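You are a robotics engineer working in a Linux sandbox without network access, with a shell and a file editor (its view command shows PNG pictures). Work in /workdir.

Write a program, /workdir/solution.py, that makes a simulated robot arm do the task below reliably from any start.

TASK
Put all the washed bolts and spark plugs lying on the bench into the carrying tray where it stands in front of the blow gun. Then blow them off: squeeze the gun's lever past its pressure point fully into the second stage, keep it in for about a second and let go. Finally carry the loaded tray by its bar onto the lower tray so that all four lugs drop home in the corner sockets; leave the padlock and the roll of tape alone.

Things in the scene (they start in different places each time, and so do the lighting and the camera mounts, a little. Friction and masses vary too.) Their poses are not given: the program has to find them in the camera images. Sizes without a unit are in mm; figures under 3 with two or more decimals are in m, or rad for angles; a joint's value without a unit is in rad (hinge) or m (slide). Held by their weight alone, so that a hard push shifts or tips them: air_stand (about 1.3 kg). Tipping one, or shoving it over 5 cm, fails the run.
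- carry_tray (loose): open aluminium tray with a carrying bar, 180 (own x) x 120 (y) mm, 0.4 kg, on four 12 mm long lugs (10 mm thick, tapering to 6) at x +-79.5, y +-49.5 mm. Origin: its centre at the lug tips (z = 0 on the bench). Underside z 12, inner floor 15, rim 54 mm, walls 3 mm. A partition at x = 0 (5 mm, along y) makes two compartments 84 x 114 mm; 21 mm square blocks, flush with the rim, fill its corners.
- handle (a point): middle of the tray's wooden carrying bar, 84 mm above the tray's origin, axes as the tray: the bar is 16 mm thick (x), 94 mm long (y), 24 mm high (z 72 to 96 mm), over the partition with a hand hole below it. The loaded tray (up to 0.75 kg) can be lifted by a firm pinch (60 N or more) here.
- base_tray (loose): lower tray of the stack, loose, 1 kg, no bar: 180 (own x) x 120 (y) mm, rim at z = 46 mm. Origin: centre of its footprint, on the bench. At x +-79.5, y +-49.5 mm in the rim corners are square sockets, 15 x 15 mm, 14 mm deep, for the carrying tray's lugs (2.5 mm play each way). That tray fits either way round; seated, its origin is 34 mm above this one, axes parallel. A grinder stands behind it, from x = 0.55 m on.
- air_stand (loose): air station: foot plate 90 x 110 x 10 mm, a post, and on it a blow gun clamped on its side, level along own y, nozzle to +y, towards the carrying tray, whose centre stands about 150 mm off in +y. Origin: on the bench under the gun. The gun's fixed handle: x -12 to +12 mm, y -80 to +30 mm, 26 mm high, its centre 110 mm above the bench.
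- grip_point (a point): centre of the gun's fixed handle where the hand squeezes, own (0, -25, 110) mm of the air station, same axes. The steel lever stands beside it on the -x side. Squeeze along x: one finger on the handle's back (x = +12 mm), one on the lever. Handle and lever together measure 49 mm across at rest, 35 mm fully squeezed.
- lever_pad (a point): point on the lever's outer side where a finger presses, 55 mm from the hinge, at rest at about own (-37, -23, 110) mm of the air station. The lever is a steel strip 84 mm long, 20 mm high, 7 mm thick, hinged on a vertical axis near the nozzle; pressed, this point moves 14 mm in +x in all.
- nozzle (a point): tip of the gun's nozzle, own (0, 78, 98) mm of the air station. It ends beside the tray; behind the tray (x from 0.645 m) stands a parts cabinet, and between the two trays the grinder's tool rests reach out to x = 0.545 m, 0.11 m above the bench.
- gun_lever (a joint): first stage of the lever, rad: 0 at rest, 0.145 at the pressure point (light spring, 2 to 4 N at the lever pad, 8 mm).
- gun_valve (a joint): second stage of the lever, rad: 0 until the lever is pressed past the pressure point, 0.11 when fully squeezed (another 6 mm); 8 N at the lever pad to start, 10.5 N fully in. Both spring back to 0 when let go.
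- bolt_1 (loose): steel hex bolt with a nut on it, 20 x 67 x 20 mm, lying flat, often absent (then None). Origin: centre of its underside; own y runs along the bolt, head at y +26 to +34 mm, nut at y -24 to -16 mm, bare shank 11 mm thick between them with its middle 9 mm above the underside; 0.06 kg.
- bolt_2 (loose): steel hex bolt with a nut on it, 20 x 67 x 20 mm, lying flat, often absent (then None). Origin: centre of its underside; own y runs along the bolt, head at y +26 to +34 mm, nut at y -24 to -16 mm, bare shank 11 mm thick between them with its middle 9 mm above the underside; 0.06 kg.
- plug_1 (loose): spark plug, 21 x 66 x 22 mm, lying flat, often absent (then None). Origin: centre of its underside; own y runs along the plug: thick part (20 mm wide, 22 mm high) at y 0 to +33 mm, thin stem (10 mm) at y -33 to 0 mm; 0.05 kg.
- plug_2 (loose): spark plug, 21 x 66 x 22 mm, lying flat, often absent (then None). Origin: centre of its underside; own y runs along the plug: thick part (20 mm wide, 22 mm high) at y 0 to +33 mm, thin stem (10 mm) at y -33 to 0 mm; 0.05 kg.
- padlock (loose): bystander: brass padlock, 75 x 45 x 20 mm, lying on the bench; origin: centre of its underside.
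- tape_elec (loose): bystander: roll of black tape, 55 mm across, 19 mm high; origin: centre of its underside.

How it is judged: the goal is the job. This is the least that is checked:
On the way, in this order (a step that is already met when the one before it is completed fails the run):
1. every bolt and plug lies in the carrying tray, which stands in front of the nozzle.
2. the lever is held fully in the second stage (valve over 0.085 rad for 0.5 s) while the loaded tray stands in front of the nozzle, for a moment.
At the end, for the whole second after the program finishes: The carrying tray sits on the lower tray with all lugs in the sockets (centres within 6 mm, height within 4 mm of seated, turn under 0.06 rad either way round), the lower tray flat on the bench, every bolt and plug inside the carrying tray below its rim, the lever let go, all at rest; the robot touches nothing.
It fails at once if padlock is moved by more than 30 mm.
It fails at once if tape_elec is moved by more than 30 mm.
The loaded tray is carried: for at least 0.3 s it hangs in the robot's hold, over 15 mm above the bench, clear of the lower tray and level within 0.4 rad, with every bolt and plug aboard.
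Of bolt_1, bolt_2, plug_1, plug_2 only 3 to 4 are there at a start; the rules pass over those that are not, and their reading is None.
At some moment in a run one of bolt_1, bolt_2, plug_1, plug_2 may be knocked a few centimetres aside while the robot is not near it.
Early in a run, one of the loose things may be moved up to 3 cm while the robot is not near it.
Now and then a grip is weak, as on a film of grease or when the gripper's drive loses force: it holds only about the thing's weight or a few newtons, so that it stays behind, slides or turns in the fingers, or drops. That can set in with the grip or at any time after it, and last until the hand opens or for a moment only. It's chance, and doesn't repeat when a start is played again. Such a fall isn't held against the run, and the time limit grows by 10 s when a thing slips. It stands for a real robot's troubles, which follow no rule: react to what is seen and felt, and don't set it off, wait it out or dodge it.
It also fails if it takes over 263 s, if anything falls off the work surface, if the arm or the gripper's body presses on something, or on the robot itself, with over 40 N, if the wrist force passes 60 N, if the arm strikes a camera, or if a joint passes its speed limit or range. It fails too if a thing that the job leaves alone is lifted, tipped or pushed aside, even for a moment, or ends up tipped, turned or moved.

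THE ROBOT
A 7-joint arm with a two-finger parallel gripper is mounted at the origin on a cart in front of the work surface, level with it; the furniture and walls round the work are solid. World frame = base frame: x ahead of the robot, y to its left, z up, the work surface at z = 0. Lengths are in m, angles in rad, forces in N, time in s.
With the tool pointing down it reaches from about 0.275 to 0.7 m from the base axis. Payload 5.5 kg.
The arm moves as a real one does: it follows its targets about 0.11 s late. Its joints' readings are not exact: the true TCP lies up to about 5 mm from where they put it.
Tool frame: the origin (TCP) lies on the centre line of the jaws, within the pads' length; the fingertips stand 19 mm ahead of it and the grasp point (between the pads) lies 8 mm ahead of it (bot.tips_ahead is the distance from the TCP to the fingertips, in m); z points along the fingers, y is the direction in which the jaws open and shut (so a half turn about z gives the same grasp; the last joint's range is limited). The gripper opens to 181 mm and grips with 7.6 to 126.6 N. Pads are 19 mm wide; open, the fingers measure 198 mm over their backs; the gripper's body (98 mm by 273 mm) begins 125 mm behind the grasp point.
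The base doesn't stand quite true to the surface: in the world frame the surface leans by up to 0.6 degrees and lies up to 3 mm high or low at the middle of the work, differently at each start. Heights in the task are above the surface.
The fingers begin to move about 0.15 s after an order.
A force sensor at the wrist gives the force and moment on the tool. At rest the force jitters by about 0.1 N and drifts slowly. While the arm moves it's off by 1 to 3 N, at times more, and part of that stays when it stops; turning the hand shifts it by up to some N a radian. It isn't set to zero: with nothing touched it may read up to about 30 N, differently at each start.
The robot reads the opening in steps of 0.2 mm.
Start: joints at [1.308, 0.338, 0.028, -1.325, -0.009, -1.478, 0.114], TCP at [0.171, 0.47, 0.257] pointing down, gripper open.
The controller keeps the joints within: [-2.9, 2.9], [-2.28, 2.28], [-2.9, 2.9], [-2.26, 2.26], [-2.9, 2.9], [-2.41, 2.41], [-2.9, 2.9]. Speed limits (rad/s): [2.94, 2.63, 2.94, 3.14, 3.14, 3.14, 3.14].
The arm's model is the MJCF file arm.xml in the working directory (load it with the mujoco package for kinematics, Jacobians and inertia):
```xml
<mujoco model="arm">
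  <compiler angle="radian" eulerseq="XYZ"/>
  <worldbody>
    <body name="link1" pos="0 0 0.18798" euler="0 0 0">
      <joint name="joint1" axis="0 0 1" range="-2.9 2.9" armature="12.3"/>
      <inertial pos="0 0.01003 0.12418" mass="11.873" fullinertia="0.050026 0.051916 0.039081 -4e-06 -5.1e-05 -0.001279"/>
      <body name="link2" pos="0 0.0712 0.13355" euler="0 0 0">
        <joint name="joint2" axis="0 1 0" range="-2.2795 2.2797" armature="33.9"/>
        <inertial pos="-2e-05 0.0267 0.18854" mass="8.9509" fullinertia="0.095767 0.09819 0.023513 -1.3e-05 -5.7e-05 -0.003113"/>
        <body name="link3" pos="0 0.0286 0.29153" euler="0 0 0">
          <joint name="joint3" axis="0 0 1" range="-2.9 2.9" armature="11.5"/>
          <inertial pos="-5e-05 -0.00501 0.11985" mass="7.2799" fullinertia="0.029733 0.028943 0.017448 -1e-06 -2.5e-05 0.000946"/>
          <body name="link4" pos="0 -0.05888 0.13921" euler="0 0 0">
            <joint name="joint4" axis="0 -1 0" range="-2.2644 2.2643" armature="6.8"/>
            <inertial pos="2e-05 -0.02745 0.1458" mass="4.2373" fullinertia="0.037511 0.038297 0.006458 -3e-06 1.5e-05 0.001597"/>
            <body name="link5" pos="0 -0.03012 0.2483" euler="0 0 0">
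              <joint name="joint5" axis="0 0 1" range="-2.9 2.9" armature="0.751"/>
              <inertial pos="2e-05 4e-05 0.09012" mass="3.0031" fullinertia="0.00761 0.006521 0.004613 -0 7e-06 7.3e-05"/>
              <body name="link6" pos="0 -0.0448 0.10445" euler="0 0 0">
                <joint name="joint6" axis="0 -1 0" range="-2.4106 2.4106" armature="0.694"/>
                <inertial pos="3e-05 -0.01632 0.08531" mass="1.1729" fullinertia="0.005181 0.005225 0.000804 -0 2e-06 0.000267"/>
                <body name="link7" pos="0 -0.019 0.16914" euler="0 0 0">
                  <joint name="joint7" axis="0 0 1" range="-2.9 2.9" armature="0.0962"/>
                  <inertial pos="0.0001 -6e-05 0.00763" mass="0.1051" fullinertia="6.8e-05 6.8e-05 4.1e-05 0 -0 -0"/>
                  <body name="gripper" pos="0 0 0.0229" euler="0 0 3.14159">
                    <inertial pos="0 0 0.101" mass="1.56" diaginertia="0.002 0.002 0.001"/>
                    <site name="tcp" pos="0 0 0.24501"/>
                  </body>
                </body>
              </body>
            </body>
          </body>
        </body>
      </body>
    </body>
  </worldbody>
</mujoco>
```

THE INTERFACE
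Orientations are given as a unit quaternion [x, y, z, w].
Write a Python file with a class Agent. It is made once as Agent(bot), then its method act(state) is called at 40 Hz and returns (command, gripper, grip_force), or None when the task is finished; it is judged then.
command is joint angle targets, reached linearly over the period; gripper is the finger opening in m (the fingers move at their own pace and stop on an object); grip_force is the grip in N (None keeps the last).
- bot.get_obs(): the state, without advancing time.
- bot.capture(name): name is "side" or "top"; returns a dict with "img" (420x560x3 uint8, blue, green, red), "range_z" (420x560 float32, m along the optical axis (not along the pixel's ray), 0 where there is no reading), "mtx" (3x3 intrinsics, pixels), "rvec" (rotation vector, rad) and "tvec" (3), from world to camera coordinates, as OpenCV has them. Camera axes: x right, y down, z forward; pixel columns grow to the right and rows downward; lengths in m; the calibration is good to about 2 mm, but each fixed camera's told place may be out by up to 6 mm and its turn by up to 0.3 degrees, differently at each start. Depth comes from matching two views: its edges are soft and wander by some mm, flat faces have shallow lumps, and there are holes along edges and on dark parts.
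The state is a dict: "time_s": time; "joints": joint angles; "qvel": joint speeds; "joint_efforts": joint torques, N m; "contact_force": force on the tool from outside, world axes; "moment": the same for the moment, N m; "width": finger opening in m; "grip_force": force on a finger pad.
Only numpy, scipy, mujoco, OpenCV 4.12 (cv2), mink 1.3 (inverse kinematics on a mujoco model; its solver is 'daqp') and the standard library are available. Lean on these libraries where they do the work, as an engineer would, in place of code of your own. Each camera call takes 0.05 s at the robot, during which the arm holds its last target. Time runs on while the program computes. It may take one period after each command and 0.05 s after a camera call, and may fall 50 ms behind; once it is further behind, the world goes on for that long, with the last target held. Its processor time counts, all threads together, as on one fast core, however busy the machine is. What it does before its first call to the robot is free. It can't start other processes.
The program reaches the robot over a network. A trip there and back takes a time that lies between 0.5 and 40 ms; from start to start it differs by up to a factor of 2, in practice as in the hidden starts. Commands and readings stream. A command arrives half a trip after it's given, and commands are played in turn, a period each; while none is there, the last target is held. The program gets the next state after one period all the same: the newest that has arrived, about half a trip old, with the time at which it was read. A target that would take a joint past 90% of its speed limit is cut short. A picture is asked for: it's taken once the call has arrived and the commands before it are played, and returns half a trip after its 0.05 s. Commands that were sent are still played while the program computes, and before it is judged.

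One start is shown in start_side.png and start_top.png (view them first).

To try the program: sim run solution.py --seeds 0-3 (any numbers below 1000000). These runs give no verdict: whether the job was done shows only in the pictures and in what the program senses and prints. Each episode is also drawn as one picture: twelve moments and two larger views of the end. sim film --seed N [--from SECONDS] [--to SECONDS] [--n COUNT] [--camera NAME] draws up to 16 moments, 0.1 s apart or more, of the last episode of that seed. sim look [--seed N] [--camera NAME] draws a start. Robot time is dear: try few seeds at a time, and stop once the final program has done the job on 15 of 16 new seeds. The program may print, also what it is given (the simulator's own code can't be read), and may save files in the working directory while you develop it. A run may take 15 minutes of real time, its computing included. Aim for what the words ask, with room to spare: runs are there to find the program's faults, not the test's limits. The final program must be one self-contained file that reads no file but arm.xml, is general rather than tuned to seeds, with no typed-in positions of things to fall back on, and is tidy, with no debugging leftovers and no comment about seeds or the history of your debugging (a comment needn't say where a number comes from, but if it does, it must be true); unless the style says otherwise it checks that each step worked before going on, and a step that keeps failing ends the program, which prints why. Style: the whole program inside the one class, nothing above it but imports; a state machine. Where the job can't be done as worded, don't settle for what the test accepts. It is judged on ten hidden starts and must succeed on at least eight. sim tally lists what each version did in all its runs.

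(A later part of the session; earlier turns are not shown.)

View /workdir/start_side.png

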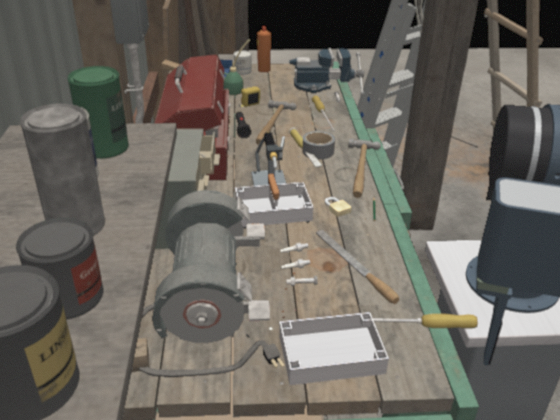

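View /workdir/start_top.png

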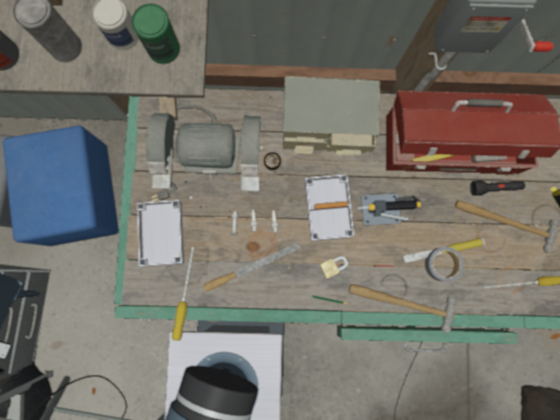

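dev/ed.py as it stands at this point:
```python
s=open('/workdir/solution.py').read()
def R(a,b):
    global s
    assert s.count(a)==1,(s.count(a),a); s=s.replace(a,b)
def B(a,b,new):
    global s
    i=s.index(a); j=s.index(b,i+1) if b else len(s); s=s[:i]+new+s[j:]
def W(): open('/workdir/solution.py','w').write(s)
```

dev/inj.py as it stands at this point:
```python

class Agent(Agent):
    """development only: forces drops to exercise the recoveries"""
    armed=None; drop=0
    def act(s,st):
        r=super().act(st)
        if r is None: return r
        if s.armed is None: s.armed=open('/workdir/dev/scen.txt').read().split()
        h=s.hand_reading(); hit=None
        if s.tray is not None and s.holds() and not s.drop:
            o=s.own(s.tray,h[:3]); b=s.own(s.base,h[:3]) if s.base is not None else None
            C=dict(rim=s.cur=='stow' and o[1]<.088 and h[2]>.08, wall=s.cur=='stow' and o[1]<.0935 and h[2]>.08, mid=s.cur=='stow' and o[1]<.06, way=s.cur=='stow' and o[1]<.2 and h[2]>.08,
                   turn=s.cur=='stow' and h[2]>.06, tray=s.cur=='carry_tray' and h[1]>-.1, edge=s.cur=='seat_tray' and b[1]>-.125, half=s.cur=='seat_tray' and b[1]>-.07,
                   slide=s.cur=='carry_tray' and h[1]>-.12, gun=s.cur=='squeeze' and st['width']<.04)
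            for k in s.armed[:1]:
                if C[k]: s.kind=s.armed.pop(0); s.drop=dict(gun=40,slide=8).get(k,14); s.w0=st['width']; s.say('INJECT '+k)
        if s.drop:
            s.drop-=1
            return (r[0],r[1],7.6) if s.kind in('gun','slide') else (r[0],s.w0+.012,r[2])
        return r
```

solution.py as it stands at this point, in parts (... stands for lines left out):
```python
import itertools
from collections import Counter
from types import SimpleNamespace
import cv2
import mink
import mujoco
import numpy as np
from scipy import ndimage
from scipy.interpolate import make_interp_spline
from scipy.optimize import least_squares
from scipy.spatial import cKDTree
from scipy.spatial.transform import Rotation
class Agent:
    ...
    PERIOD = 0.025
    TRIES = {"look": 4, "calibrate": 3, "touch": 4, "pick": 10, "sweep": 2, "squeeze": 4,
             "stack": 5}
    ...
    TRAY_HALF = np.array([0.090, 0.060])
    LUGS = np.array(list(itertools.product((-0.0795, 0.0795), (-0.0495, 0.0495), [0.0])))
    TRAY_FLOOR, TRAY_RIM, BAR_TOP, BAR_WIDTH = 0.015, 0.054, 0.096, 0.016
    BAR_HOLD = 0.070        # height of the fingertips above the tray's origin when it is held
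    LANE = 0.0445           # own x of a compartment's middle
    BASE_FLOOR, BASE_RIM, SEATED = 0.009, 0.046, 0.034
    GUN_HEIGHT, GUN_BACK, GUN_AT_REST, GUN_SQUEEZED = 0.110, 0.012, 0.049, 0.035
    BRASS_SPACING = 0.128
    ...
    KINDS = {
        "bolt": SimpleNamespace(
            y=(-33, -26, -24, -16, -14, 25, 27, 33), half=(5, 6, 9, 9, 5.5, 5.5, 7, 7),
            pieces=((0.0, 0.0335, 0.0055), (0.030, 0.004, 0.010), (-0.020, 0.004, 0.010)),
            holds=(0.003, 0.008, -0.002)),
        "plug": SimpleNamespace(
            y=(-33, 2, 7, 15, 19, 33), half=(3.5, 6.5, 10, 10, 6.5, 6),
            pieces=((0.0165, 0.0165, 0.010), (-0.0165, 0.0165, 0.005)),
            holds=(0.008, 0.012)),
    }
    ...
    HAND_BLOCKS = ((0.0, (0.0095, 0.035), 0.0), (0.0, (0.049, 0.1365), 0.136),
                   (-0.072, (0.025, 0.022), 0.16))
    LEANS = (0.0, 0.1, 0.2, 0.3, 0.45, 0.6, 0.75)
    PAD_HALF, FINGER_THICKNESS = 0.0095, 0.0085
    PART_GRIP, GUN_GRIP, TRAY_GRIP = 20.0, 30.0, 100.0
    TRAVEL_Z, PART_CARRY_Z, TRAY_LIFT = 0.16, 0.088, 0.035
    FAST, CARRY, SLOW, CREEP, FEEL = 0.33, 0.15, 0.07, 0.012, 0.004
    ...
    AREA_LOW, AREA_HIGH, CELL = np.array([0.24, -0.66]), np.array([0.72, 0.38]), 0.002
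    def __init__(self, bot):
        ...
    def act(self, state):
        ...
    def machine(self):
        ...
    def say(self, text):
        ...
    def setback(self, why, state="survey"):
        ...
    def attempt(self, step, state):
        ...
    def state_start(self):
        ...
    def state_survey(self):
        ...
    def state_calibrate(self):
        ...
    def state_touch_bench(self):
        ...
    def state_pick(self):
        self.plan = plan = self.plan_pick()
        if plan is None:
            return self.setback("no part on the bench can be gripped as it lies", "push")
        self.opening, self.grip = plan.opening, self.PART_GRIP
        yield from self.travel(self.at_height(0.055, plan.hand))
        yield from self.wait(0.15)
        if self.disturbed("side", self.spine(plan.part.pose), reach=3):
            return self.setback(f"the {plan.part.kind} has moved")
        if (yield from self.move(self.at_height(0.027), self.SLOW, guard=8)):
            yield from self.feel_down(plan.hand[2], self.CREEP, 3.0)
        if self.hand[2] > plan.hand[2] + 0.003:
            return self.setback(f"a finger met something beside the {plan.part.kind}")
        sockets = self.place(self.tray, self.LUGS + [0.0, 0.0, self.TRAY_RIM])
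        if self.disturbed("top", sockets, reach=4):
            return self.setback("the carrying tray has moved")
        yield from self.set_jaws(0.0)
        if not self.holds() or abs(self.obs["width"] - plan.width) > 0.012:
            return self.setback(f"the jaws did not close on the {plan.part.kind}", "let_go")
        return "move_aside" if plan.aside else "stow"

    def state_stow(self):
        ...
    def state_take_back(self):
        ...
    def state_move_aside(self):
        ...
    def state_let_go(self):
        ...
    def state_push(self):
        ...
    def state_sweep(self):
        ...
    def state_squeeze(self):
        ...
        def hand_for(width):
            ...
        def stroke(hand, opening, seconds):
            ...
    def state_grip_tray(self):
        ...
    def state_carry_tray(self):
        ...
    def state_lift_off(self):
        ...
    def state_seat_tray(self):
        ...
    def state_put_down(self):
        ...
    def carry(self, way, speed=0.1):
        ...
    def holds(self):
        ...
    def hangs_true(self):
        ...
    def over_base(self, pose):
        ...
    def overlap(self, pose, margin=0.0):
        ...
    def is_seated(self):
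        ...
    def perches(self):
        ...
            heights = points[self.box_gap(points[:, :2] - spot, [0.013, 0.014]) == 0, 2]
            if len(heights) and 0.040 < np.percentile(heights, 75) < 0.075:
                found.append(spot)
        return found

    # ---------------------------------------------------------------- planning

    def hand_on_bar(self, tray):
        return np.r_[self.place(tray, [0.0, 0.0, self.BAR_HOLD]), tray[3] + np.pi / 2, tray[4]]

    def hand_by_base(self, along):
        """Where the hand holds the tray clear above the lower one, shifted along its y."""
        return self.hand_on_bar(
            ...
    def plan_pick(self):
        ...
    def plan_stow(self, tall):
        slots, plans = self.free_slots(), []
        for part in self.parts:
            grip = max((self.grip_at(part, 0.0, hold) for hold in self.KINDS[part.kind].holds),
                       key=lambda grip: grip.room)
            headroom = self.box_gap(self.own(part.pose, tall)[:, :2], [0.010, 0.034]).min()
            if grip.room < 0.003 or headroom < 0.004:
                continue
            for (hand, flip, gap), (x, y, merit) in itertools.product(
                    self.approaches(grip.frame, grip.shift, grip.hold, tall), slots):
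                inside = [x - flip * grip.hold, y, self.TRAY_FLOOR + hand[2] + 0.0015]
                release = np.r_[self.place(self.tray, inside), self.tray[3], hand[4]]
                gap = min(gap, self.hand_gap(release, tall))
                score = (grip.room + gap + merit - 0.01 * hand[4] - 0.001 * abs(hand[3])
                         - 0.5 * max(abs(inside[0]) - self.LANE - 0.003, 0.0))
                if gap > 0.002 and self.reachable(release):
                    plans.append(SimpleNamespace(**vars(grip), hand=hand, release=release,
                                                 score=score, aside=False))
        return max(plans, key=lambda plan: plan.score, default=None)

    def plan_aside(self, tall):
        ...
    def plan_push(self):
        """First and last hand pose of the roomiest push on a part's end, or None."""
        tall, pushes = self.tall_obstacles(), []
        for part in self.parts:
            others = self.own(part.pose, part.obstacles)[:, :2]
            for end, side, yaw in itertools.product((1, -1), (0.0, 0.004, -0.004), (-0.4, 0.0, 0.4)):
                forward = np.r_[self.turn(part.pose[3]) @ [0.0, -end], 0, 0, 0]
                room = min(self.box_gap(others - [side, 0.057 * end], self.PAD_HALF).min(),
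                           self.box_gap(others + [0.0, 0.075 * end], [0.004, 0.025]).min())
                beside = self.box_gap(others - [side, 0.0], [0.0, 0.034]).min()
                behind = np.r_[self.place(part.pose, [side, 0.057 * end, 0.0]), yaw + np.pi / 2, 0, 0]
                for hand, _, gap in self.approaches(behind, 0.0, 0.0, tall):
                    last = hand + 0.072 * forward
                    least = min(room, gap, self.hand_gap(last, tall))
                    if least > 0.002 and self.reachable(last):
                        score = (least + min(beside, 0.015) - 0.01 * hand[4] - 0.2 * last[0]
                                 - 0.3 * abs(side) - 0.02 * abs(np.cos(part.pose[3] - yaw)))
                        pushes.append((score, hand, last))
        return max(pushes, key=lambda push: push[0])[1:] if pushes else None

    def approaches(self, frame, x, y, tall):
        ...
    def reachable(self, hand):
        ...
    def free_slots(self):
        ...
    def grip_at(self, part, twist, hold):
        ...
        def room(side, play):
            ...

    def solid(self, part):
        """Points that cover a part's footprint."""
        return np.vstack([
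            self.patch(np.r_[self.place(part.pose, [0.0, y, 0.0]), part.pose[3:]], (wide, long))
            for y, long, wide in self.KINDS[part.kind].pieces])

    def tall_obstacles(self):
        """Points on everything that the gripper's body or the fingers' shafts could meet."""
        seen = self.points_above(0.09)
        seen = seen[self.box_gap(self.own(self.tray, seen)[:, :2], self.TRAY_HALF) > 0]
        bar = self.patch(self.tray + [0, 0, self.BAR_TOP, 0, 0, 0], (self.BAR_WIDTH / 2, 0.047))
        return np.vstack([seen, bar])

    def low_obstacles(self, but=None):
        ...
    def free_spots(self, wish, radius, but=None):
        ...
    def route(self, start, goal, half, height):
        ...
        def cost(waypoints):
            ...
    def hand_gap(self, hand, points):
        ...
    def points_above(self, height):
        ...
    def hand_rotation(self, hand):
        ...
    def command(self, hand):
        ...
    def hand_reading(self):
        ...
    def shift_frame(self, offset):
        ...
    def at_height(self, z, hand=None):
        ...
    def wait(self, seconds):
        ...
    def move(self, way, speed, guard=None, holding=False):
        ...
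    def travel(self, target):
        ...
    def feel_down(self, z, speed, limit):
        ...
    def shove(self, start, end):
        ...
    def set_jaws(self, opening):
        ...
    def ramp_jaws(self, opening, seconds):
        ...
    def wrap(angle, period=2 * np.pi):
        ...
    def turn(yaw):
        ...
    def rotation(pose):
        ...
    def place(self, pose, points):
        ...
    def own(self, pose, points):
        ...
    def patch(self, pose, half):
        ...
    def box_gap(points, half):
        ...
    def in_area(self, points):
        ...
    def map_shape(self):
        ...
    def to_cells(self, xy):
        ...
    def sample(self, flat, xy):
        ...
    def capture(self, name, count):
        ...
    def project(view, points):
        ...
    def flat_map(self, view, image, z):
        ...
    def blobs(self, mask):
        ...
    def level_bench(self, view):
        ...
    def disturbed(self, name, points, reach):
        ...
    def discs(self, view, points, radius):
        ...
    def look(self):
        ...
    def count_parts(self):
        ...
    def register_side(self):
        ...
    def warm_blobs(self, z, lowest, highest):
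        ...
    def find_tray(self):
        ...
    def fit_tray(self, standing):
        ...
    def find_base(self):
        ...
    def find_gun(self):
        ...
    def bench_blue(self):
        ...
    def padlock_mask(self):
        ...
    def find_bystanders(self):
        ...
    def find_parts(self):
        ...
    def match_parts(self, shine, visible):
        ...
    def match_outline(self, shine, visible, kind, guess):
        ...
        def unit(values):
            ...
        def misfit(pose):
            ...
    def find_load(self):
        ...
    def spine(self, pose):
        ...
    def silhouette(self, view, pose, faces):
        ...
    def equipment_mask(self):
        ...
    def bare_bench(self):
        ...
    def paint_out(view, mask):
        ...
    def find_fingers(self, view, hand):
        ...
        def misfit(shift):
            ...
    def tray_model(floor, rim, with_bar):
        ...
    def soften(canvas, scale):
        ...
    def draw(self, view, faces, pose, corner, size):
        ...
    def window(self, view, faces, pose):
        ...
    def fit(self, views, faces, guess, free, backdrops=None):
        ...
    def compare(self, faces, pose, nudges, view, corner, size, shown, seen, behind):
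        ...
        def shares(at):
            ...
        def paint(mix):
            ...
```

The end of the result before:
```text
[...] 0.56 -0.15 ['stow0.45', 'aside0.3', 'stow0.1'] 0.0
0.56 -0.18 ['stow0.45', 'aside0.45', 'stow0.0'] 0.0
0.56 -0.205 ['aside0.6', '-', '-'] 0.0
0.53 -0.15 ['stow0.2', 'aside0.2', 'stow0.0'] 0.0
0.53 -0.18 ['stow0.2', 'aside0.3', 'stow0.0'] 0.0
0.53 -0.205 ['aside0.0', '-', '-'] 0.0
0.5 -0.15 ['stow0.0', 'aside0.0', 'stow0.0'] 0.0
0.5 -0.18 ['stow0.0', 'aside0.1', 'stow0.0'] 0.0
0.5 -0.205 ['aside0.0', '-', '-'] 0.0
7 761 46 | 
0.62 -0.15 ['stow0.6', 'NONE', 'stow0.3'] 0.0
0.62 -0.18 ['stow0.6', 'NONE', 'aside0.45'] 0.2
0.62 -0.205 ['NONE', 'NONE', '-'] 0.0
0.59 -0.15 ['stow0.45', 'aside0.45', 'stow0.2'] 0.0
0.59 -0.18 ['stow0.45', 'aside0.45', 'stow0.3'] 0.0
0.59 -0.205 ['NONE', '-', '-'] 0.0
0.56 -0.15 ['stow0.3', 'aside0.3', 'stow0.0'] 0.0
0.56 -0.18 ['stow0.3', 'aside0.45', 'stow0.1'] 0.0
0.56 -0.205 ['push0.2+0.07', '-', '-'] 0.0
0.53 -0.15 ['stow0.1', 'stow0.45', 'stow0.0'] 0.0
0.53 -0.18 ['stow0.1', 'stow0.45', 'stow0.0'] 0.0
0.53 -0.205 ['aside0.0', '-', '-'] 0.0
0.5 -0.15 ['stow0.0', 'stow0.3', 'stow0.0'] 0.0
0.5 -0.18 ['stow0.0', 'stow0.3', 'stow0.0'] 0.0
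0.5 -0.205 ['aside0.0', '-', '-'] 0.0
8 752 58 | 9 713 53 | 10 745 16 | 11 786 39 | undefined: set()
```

```bash
cd /workdir/dev; cat > p10.py <<'E'
from ed import *
R("        return np.vstack([seen, bar])",'''        blocks = [self.patch(np.r_[top, self.tray[3:]], (0.0105, 0.0105))
                  for top in self.place(self.tray, self.LUGS + [0.0, 0.0, self.TRAY_RIM])]
        return np.vstack([seen, bar, *blocks])''')
R('''                score = (grip.room + gap + merit - 0.01 * hand[4] - 0.001 * abs(hand[3])
                         - 0.5 * max(abs(inside[0]) - self.LANE - 0.003, 0.0))
''','''                score = grip.room + gap + merit - 0.01 * hand[4] - 0.001 * abs(hand[3])
''')
R("def tall_obstacles(self):","def tall_obstacles(self):")
R('''        blocks = [self.patch(np.r_[top, self.tray[3:]], (0.0105, 0.0105))
                  for top in self.place(self.tray, self.LUGS + [0.0, 0.0, self.TRAY_RIM])]
        return np.vstack([seen, bar, *blocks])''',"        return np.vstack([seen, bar])")
R('''        slots, plans = self.free_slots(), []
''','''        slots, plans = self.free_slots(), []
        in_tray = np.vstack([tall] + [self.patch(np.r_[top, self.tray[3:]], (0.0105, 0.0105))
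                                      for top in self.corner_blocks()])
''')
R("min(gap, self.hand_gap(release, tall))","min(gap, self.hand_gap(release, in_tray))")
R('''        sockets = self.place(self.tray, self.LUGS + [0.0, 0.0, self.TRAY_RIM])
        if self.disturbed("top", sockets,''','''        if self.disturbed("top", self.corner_blocks(),''')
R('''    def hand_on_bar(self''','''    def corner_blocks(self):
        return self.place(self.tray, self.LUGS + [0.0, 0.0, self.TRAY_RIM])

    def hand_on_bar(self''')
R('''                room = min(self.box_gap(others - [side''','''                if forward[0] > 0.5 and self.hand_gap(
                        np.r_[part.pose[:3], 0, 0] + 0.06 * forward, tall) == 0:
                    continue
                room = min(self.box_gap(others - [side''')
W()
E
python p10.py; cd ..; sed -i "s/o\[1\]<.088 and/o[1]<.078 and/" dev/inj.py; python dev/mk.py dev/inj.py; echo "rim gun edge" > dev/scen.txt; sim run dev/dbg.py --seeds 6 | sed 's/base \[.*gun/gun/' | cut -c1-260;  echo "way half" > dev/scen.txt; sim run dev/dbg.py --seeds 7 | sed 's/gun \[[^]]*\]//'| cut -c1-260
```

```text
seed 6: stopped at 122.27 s: the force at the wrist passed 60 N (122.27 s, 6.57 s of it while the program computed)
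  peaks (forces smoothed over 0.04 s; joint_speed as a share of its limit): {'wrist_N': 83.0, 'joint_speed': 1.01}
  printed:
    numpy/_core/fromnumeric.py:3860: RuntimeWarning: Mean of empty slice.
      return _methods._mean(a, axis=axis, dtype=dtype,
    numpy/_core/_methods.py:136: RuntimeWarning: invalid value encountered in divide
      ret = um.true_divide(
    TAG r42307
    [  2.3 s] survey -> calibrate aboard 0/3 area 0 tray [ 0.5458 -0.2848  0.     -0.1625  0.      0.    ] gun [ 0.5264 -0.4586 -0.0767] [('plug', [0.48, -0.077, 1.438], 0.98), ('plug', [0.48, 0.05, 1.661], 0.97), ('bolt', [0.462, -0.133, 1.488], 0.97)]
    [ 15.8 s] touch_bench -> survey [0.0036 0.0023 0.0038]
    [ 20.6 s] survey -> pick aboard 0/3 area 0 tray [ 0.5457 -0.2848  0.     -0.1626  0.      0.    ] gun [ 0.5264 -0.4586 -0.0767] [('plug', [0.48, 0.05, 1.658], 0.97), ('bolt', [0.472, -0.089, 1.533], 0.97), ('plug', [0.478, -0.054, 1.752], 0.96)]
    [ 27.3 s] pick -> stow plug [0.4722 0.0489 0.0025 0.0871 0.    ] to [ 0.0365 -0.02    0.019 ] sc 0.049 w 0.0199
    [ 31.2 s] INJECT rim
    [ 32.0 s] the plug slipped from the fingers
    [ 37.1 s] survey -> pick aboard 1/3 area 532 tray [ 0.546  -0.2849  0.     -0.163   0.      0.    ] gun [ 0.5264 -0.4586 -0.0767] [('bolt', [0.472, -0.089, 1.535], 0.97), ('plug', [0.478, -0.053, 1.749], 0.96)]
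    [ 44.0 s] pick -> stow bolt [ 0.4736 -0.0932  0.0025 -0.0357  0.    ] to [-0.0425 -0.02    0.019 ] sc 0.047 w 0.0103
    [ 56.5 s] survey -> pick aboard 2/3 area 1212 tray [ 0.546  -0.2849  0.     -0.1626  0.      0.    ] gun [ 0.5264 -0.4586 -0.0767] [('plug', [0.478, -0.053, 1.751], 0.96)]
    [ 63.4 s] pick -> stow plug [ 0.4697 -0.0548  0.0025  0.1799  0.    ] to [0.0365 0.02   0.019 ] sc 0.047 w 0.0199
    [ 76.5 s] survey -> squeeze aboard 3/3 area 1432 tray [ 0.5461 -0.2849  0.     -0.1634  0.      0.    ] gun [ 0.5264 -0.4586 -0.0767] []
    [ 76.5 s] INJECT gun
    [ 93.2 s] survey -> grip_tray aboard 3/3 area 1440 tray [ 0.5461 -0.2849  0.     -0.1634  0.      0.    ] gun [ 0.5283 -0.4572 -0.0488] []
    [101.6 s]    held: at [ 0.5422 -0.2868  0.0356] slip [ 0.0043  0.0003 -0.     -0.0057  0.0157] pitch -0.004 q 0.926
    [104.0 s]    held: at [ 0.4198 -0.1851  0.0354] slip [ 0.0038 -0.0001 -0.0006  0.0016  0.0115] pitch 0.000 q 0.921
    [107.3 s]    held: at [0.402  0.0474 0.0353] slip [ 0.0033  0.002  -0.0005 -0.0001  0.0111] pitch -0.002 q 0.958
    [108.7 s]    held: at [0.4028 0.0477 0.0645] slip [ 0.0028  0.0018 -0.0002  0.0002  0.0117] pitch -0.003 q 0.955
    [109.3 s] INJECT edge
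    [110.5 s] the tray slipped from the fingers
    [113.9 s] cannot find the carrying tray
    [113.9 s] survey -> survey aboard 3/3 area 1440 tray [ 0.4028  0.0477  0.0645 -0.1015 -0.0114 -0.0026] gun [ 0.5283 -0.4572 -0.0488] []
    [116.7 s] a part lies on the tray's rim
    [116.7 s] survey -> sweep aboard 1/3 area 0 tray [ 0.7247 -0.5523  0.201   0.817   1.2085 -2.2034] gun [ 0.5285 -0.4572 -0.0526] [('bolt', [0.381, 0.051, 1.627], 0.81), ('plug', [0.465, 0.054, 1.6], 0.79)]
seed 6 drawn, picture: /workdir/pics/film_29_6.png
1 run
seed 7: ran (161.92 s, 9.39 s of it while the program computed)
  peaks (forces smoothed over 0.04 s; joint_speed as a share of its limit): {'wrist_N': 13.01, 'joint_speed': 0.65}
  printed:
    TAG r46981
    [  2.4 s] survey -> calibrate aboard 0/3 area 0 tray [ 0.5356 -0.281   0.     -0.0007  0.      0.    ] base [ 0.4232  0.188  -0.0623]  [('plug', [0.493, -0.073, 1.745], 0.97), ('bolt', [0.47, 0.045, 1.585], 0.97), ('bolt', [0.46, -0.018, 1.778], 0.96)]
    [ 16.3 s] touch_bench -> survey [0.0037 0.0017 0.0048]
    [ 21.1 s] survey -> pick aboard 0/3 area 0 tray [ 0.5356 -0.281   0.     -0.0007  0.      0.    ] base [ 0.4232  0.188  -0.0624]  [('plug', [0.493, -0.073, 1.741], 0.97), ('bolt', [0.47, 0.045, 1.588], 0.97), ('bolt', [0.46, -0.018, 1.775], 0.96)]
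    [ 27.9 s] pick -> stow bolt [0.4674 0.045  0.0025 0.0167 0.    ] to [ 0.0415 -0.02    0.019 ] sc 0.049 w 0.0103
    [ 30.6 s] INJECT way
    [ 31.4 s] the bolt slipped from the fingers
    [ 38.5 s] survey -> pick aboard 0/3 area 0 tray [ 0.5356 -0.281   0.     -0.0006  0.      0.    ] base [ 0.4231  0.188  -0.0623]  [('plug', [0.493, -0.073, 1.749], 0.97), ('bolt', [0.411, -0.043, 1.694], 0.96), ('bolt', [0.489, -0.168, 1.565], 0.96)]
    [ 45.7 s] pick -> stow bolt [ 0.4864 -0.1675  0.0025 -0.0061  0.    ] to [ 0.0415 -0.02    0.019 ] sc 0.049 w 0.0103
    [ 58.4 s] survey -> pick aboard 1/3 area 488 tray [ 0.5357 -0.281   0.     -0.0011  0.      0.    ] base [ 0.4231  0.188  -0.0622]  [('plug', [0.493, -0.073, 1.745], 0.97), ('bolt', [0.411, -0.043, 1.697], 0.96)]
    [ 65.2 s] pick -> stow bolt [ 0.4078 -0.0438  0.0025  0.1264  0.    ] to [0.0415 0.02   0.019 ] sc 0.047 w 0.0103
    [ 78.5 s] survey -> pick aboard 2/3 area 1092 tray [ 0.5357 -0.281   0.     -0.0012  0.      0.    ] base [ 0.4231  0.188  -0.0622]  [('plug', [0.493, -0.073, 1.748], 0.97)]
    [ 85.4 s] pick -> stow plug [ 0.4848 -0.0745  0.0025  0.1776  0.    ] to [-0.0525 -0.02    0.019 ] sc 0.041 w 0.0199
    [ 98.0 s] survey -> squeeze aboard 3/3 area 1888 tray [ 0.5357 -0.281   0.     -0.0012  0.      0.    ] base [ 0.4231  0.188  -0.0622]  []
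    [114.7 s] survey -> grip_tray aboard 3/3 area 1896 tray [ 0.5357 -0.281   0.     -0.0013  0.      0.    ] base [ 0.4231  0.188  -0.0622]  []
    [122.9 s]    held: at [ 0.534  -0.2803  0.0362] slip [ 0.0016 -0.0019 -0.0008 -0.0012  0.0194] pitch 0.005 q 0.941
    [125.4 s]    held: at [ 0.4243 -0.1549  0.0356] slip [ 0.0019  0.0007 -0.0009  0.0033  0.0125] pitch 0.008 q 0.927
    [128.2 s]    held: at [0.4115 0.0352 0.0362] slip [ 0.0019  0.0017 -0.0009 -0.0011  0.0161] pitch 0.003 q 0.962
    [129.6 s]    held: at [0.4117 0.0352 0.0649] slip [ 0.0017  0.0019 -0.0007 -0.0015  0.0169] pitch 0.004 q 0.961
    [130.6 s] INJECT half
    [131.6 s] the tray slipped from the fingers
    [136.0 s] survey -> grip_tray aboard 3/3 area 1844 tray [ 0.4207  0.1591  0.035  -0.0664 -0.0017 -0.0021] base [ 0.4231  0.188  -0.0622]  []
    [143.2 s]    held: at [0.4188 0.1591 0.064 ] slip [ 0.0012  0.0002  0.0008 -0.0031  0.007 ] pitch 0.003 q 0.968
    [145.3 s]    held: at [0.4119 0.0385 0.064 ] slip [ 0.0015 -0.0007  0.0009 -0.0039  0.0106] pitch 0.005 q 0.966
    [146.0 s]    held: at [0.412  0.0389 0.0634] slip [ 0.0015 -0.0009  0.0009 -0.0035  0.0096] pitch 0.005 q 0.965
    [148.6 s]    held: at [0.4193 0.1874 0.0637] slip [ 0.0008 -0.0005  0.0004 -0.0013  0.0076] pitch 0.004 q 0.966
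    [150.2 s]    held: at [0.4205 0.1881 0.054 ] slip [ 0.0007 -0.0004  0.     -0.0026  0.0059] pitch 0.001 q 0.965
    [155.6 s] put_down -> let_go contact [0.4214 0.188  0.105  1.5241 0.    ]
    [160.3 s] survey -> done aboard 3/3 area 2116 tray [ 0.4203  0.1879  0.0344 -0.0426 -0.0063  0.001 ] base [ 0.4203  0.1879 -0.0456]  []
    [160.3 s] job done
seed 7 drawn, picture: /workdir/pics/film_30_7.png
1 run
```

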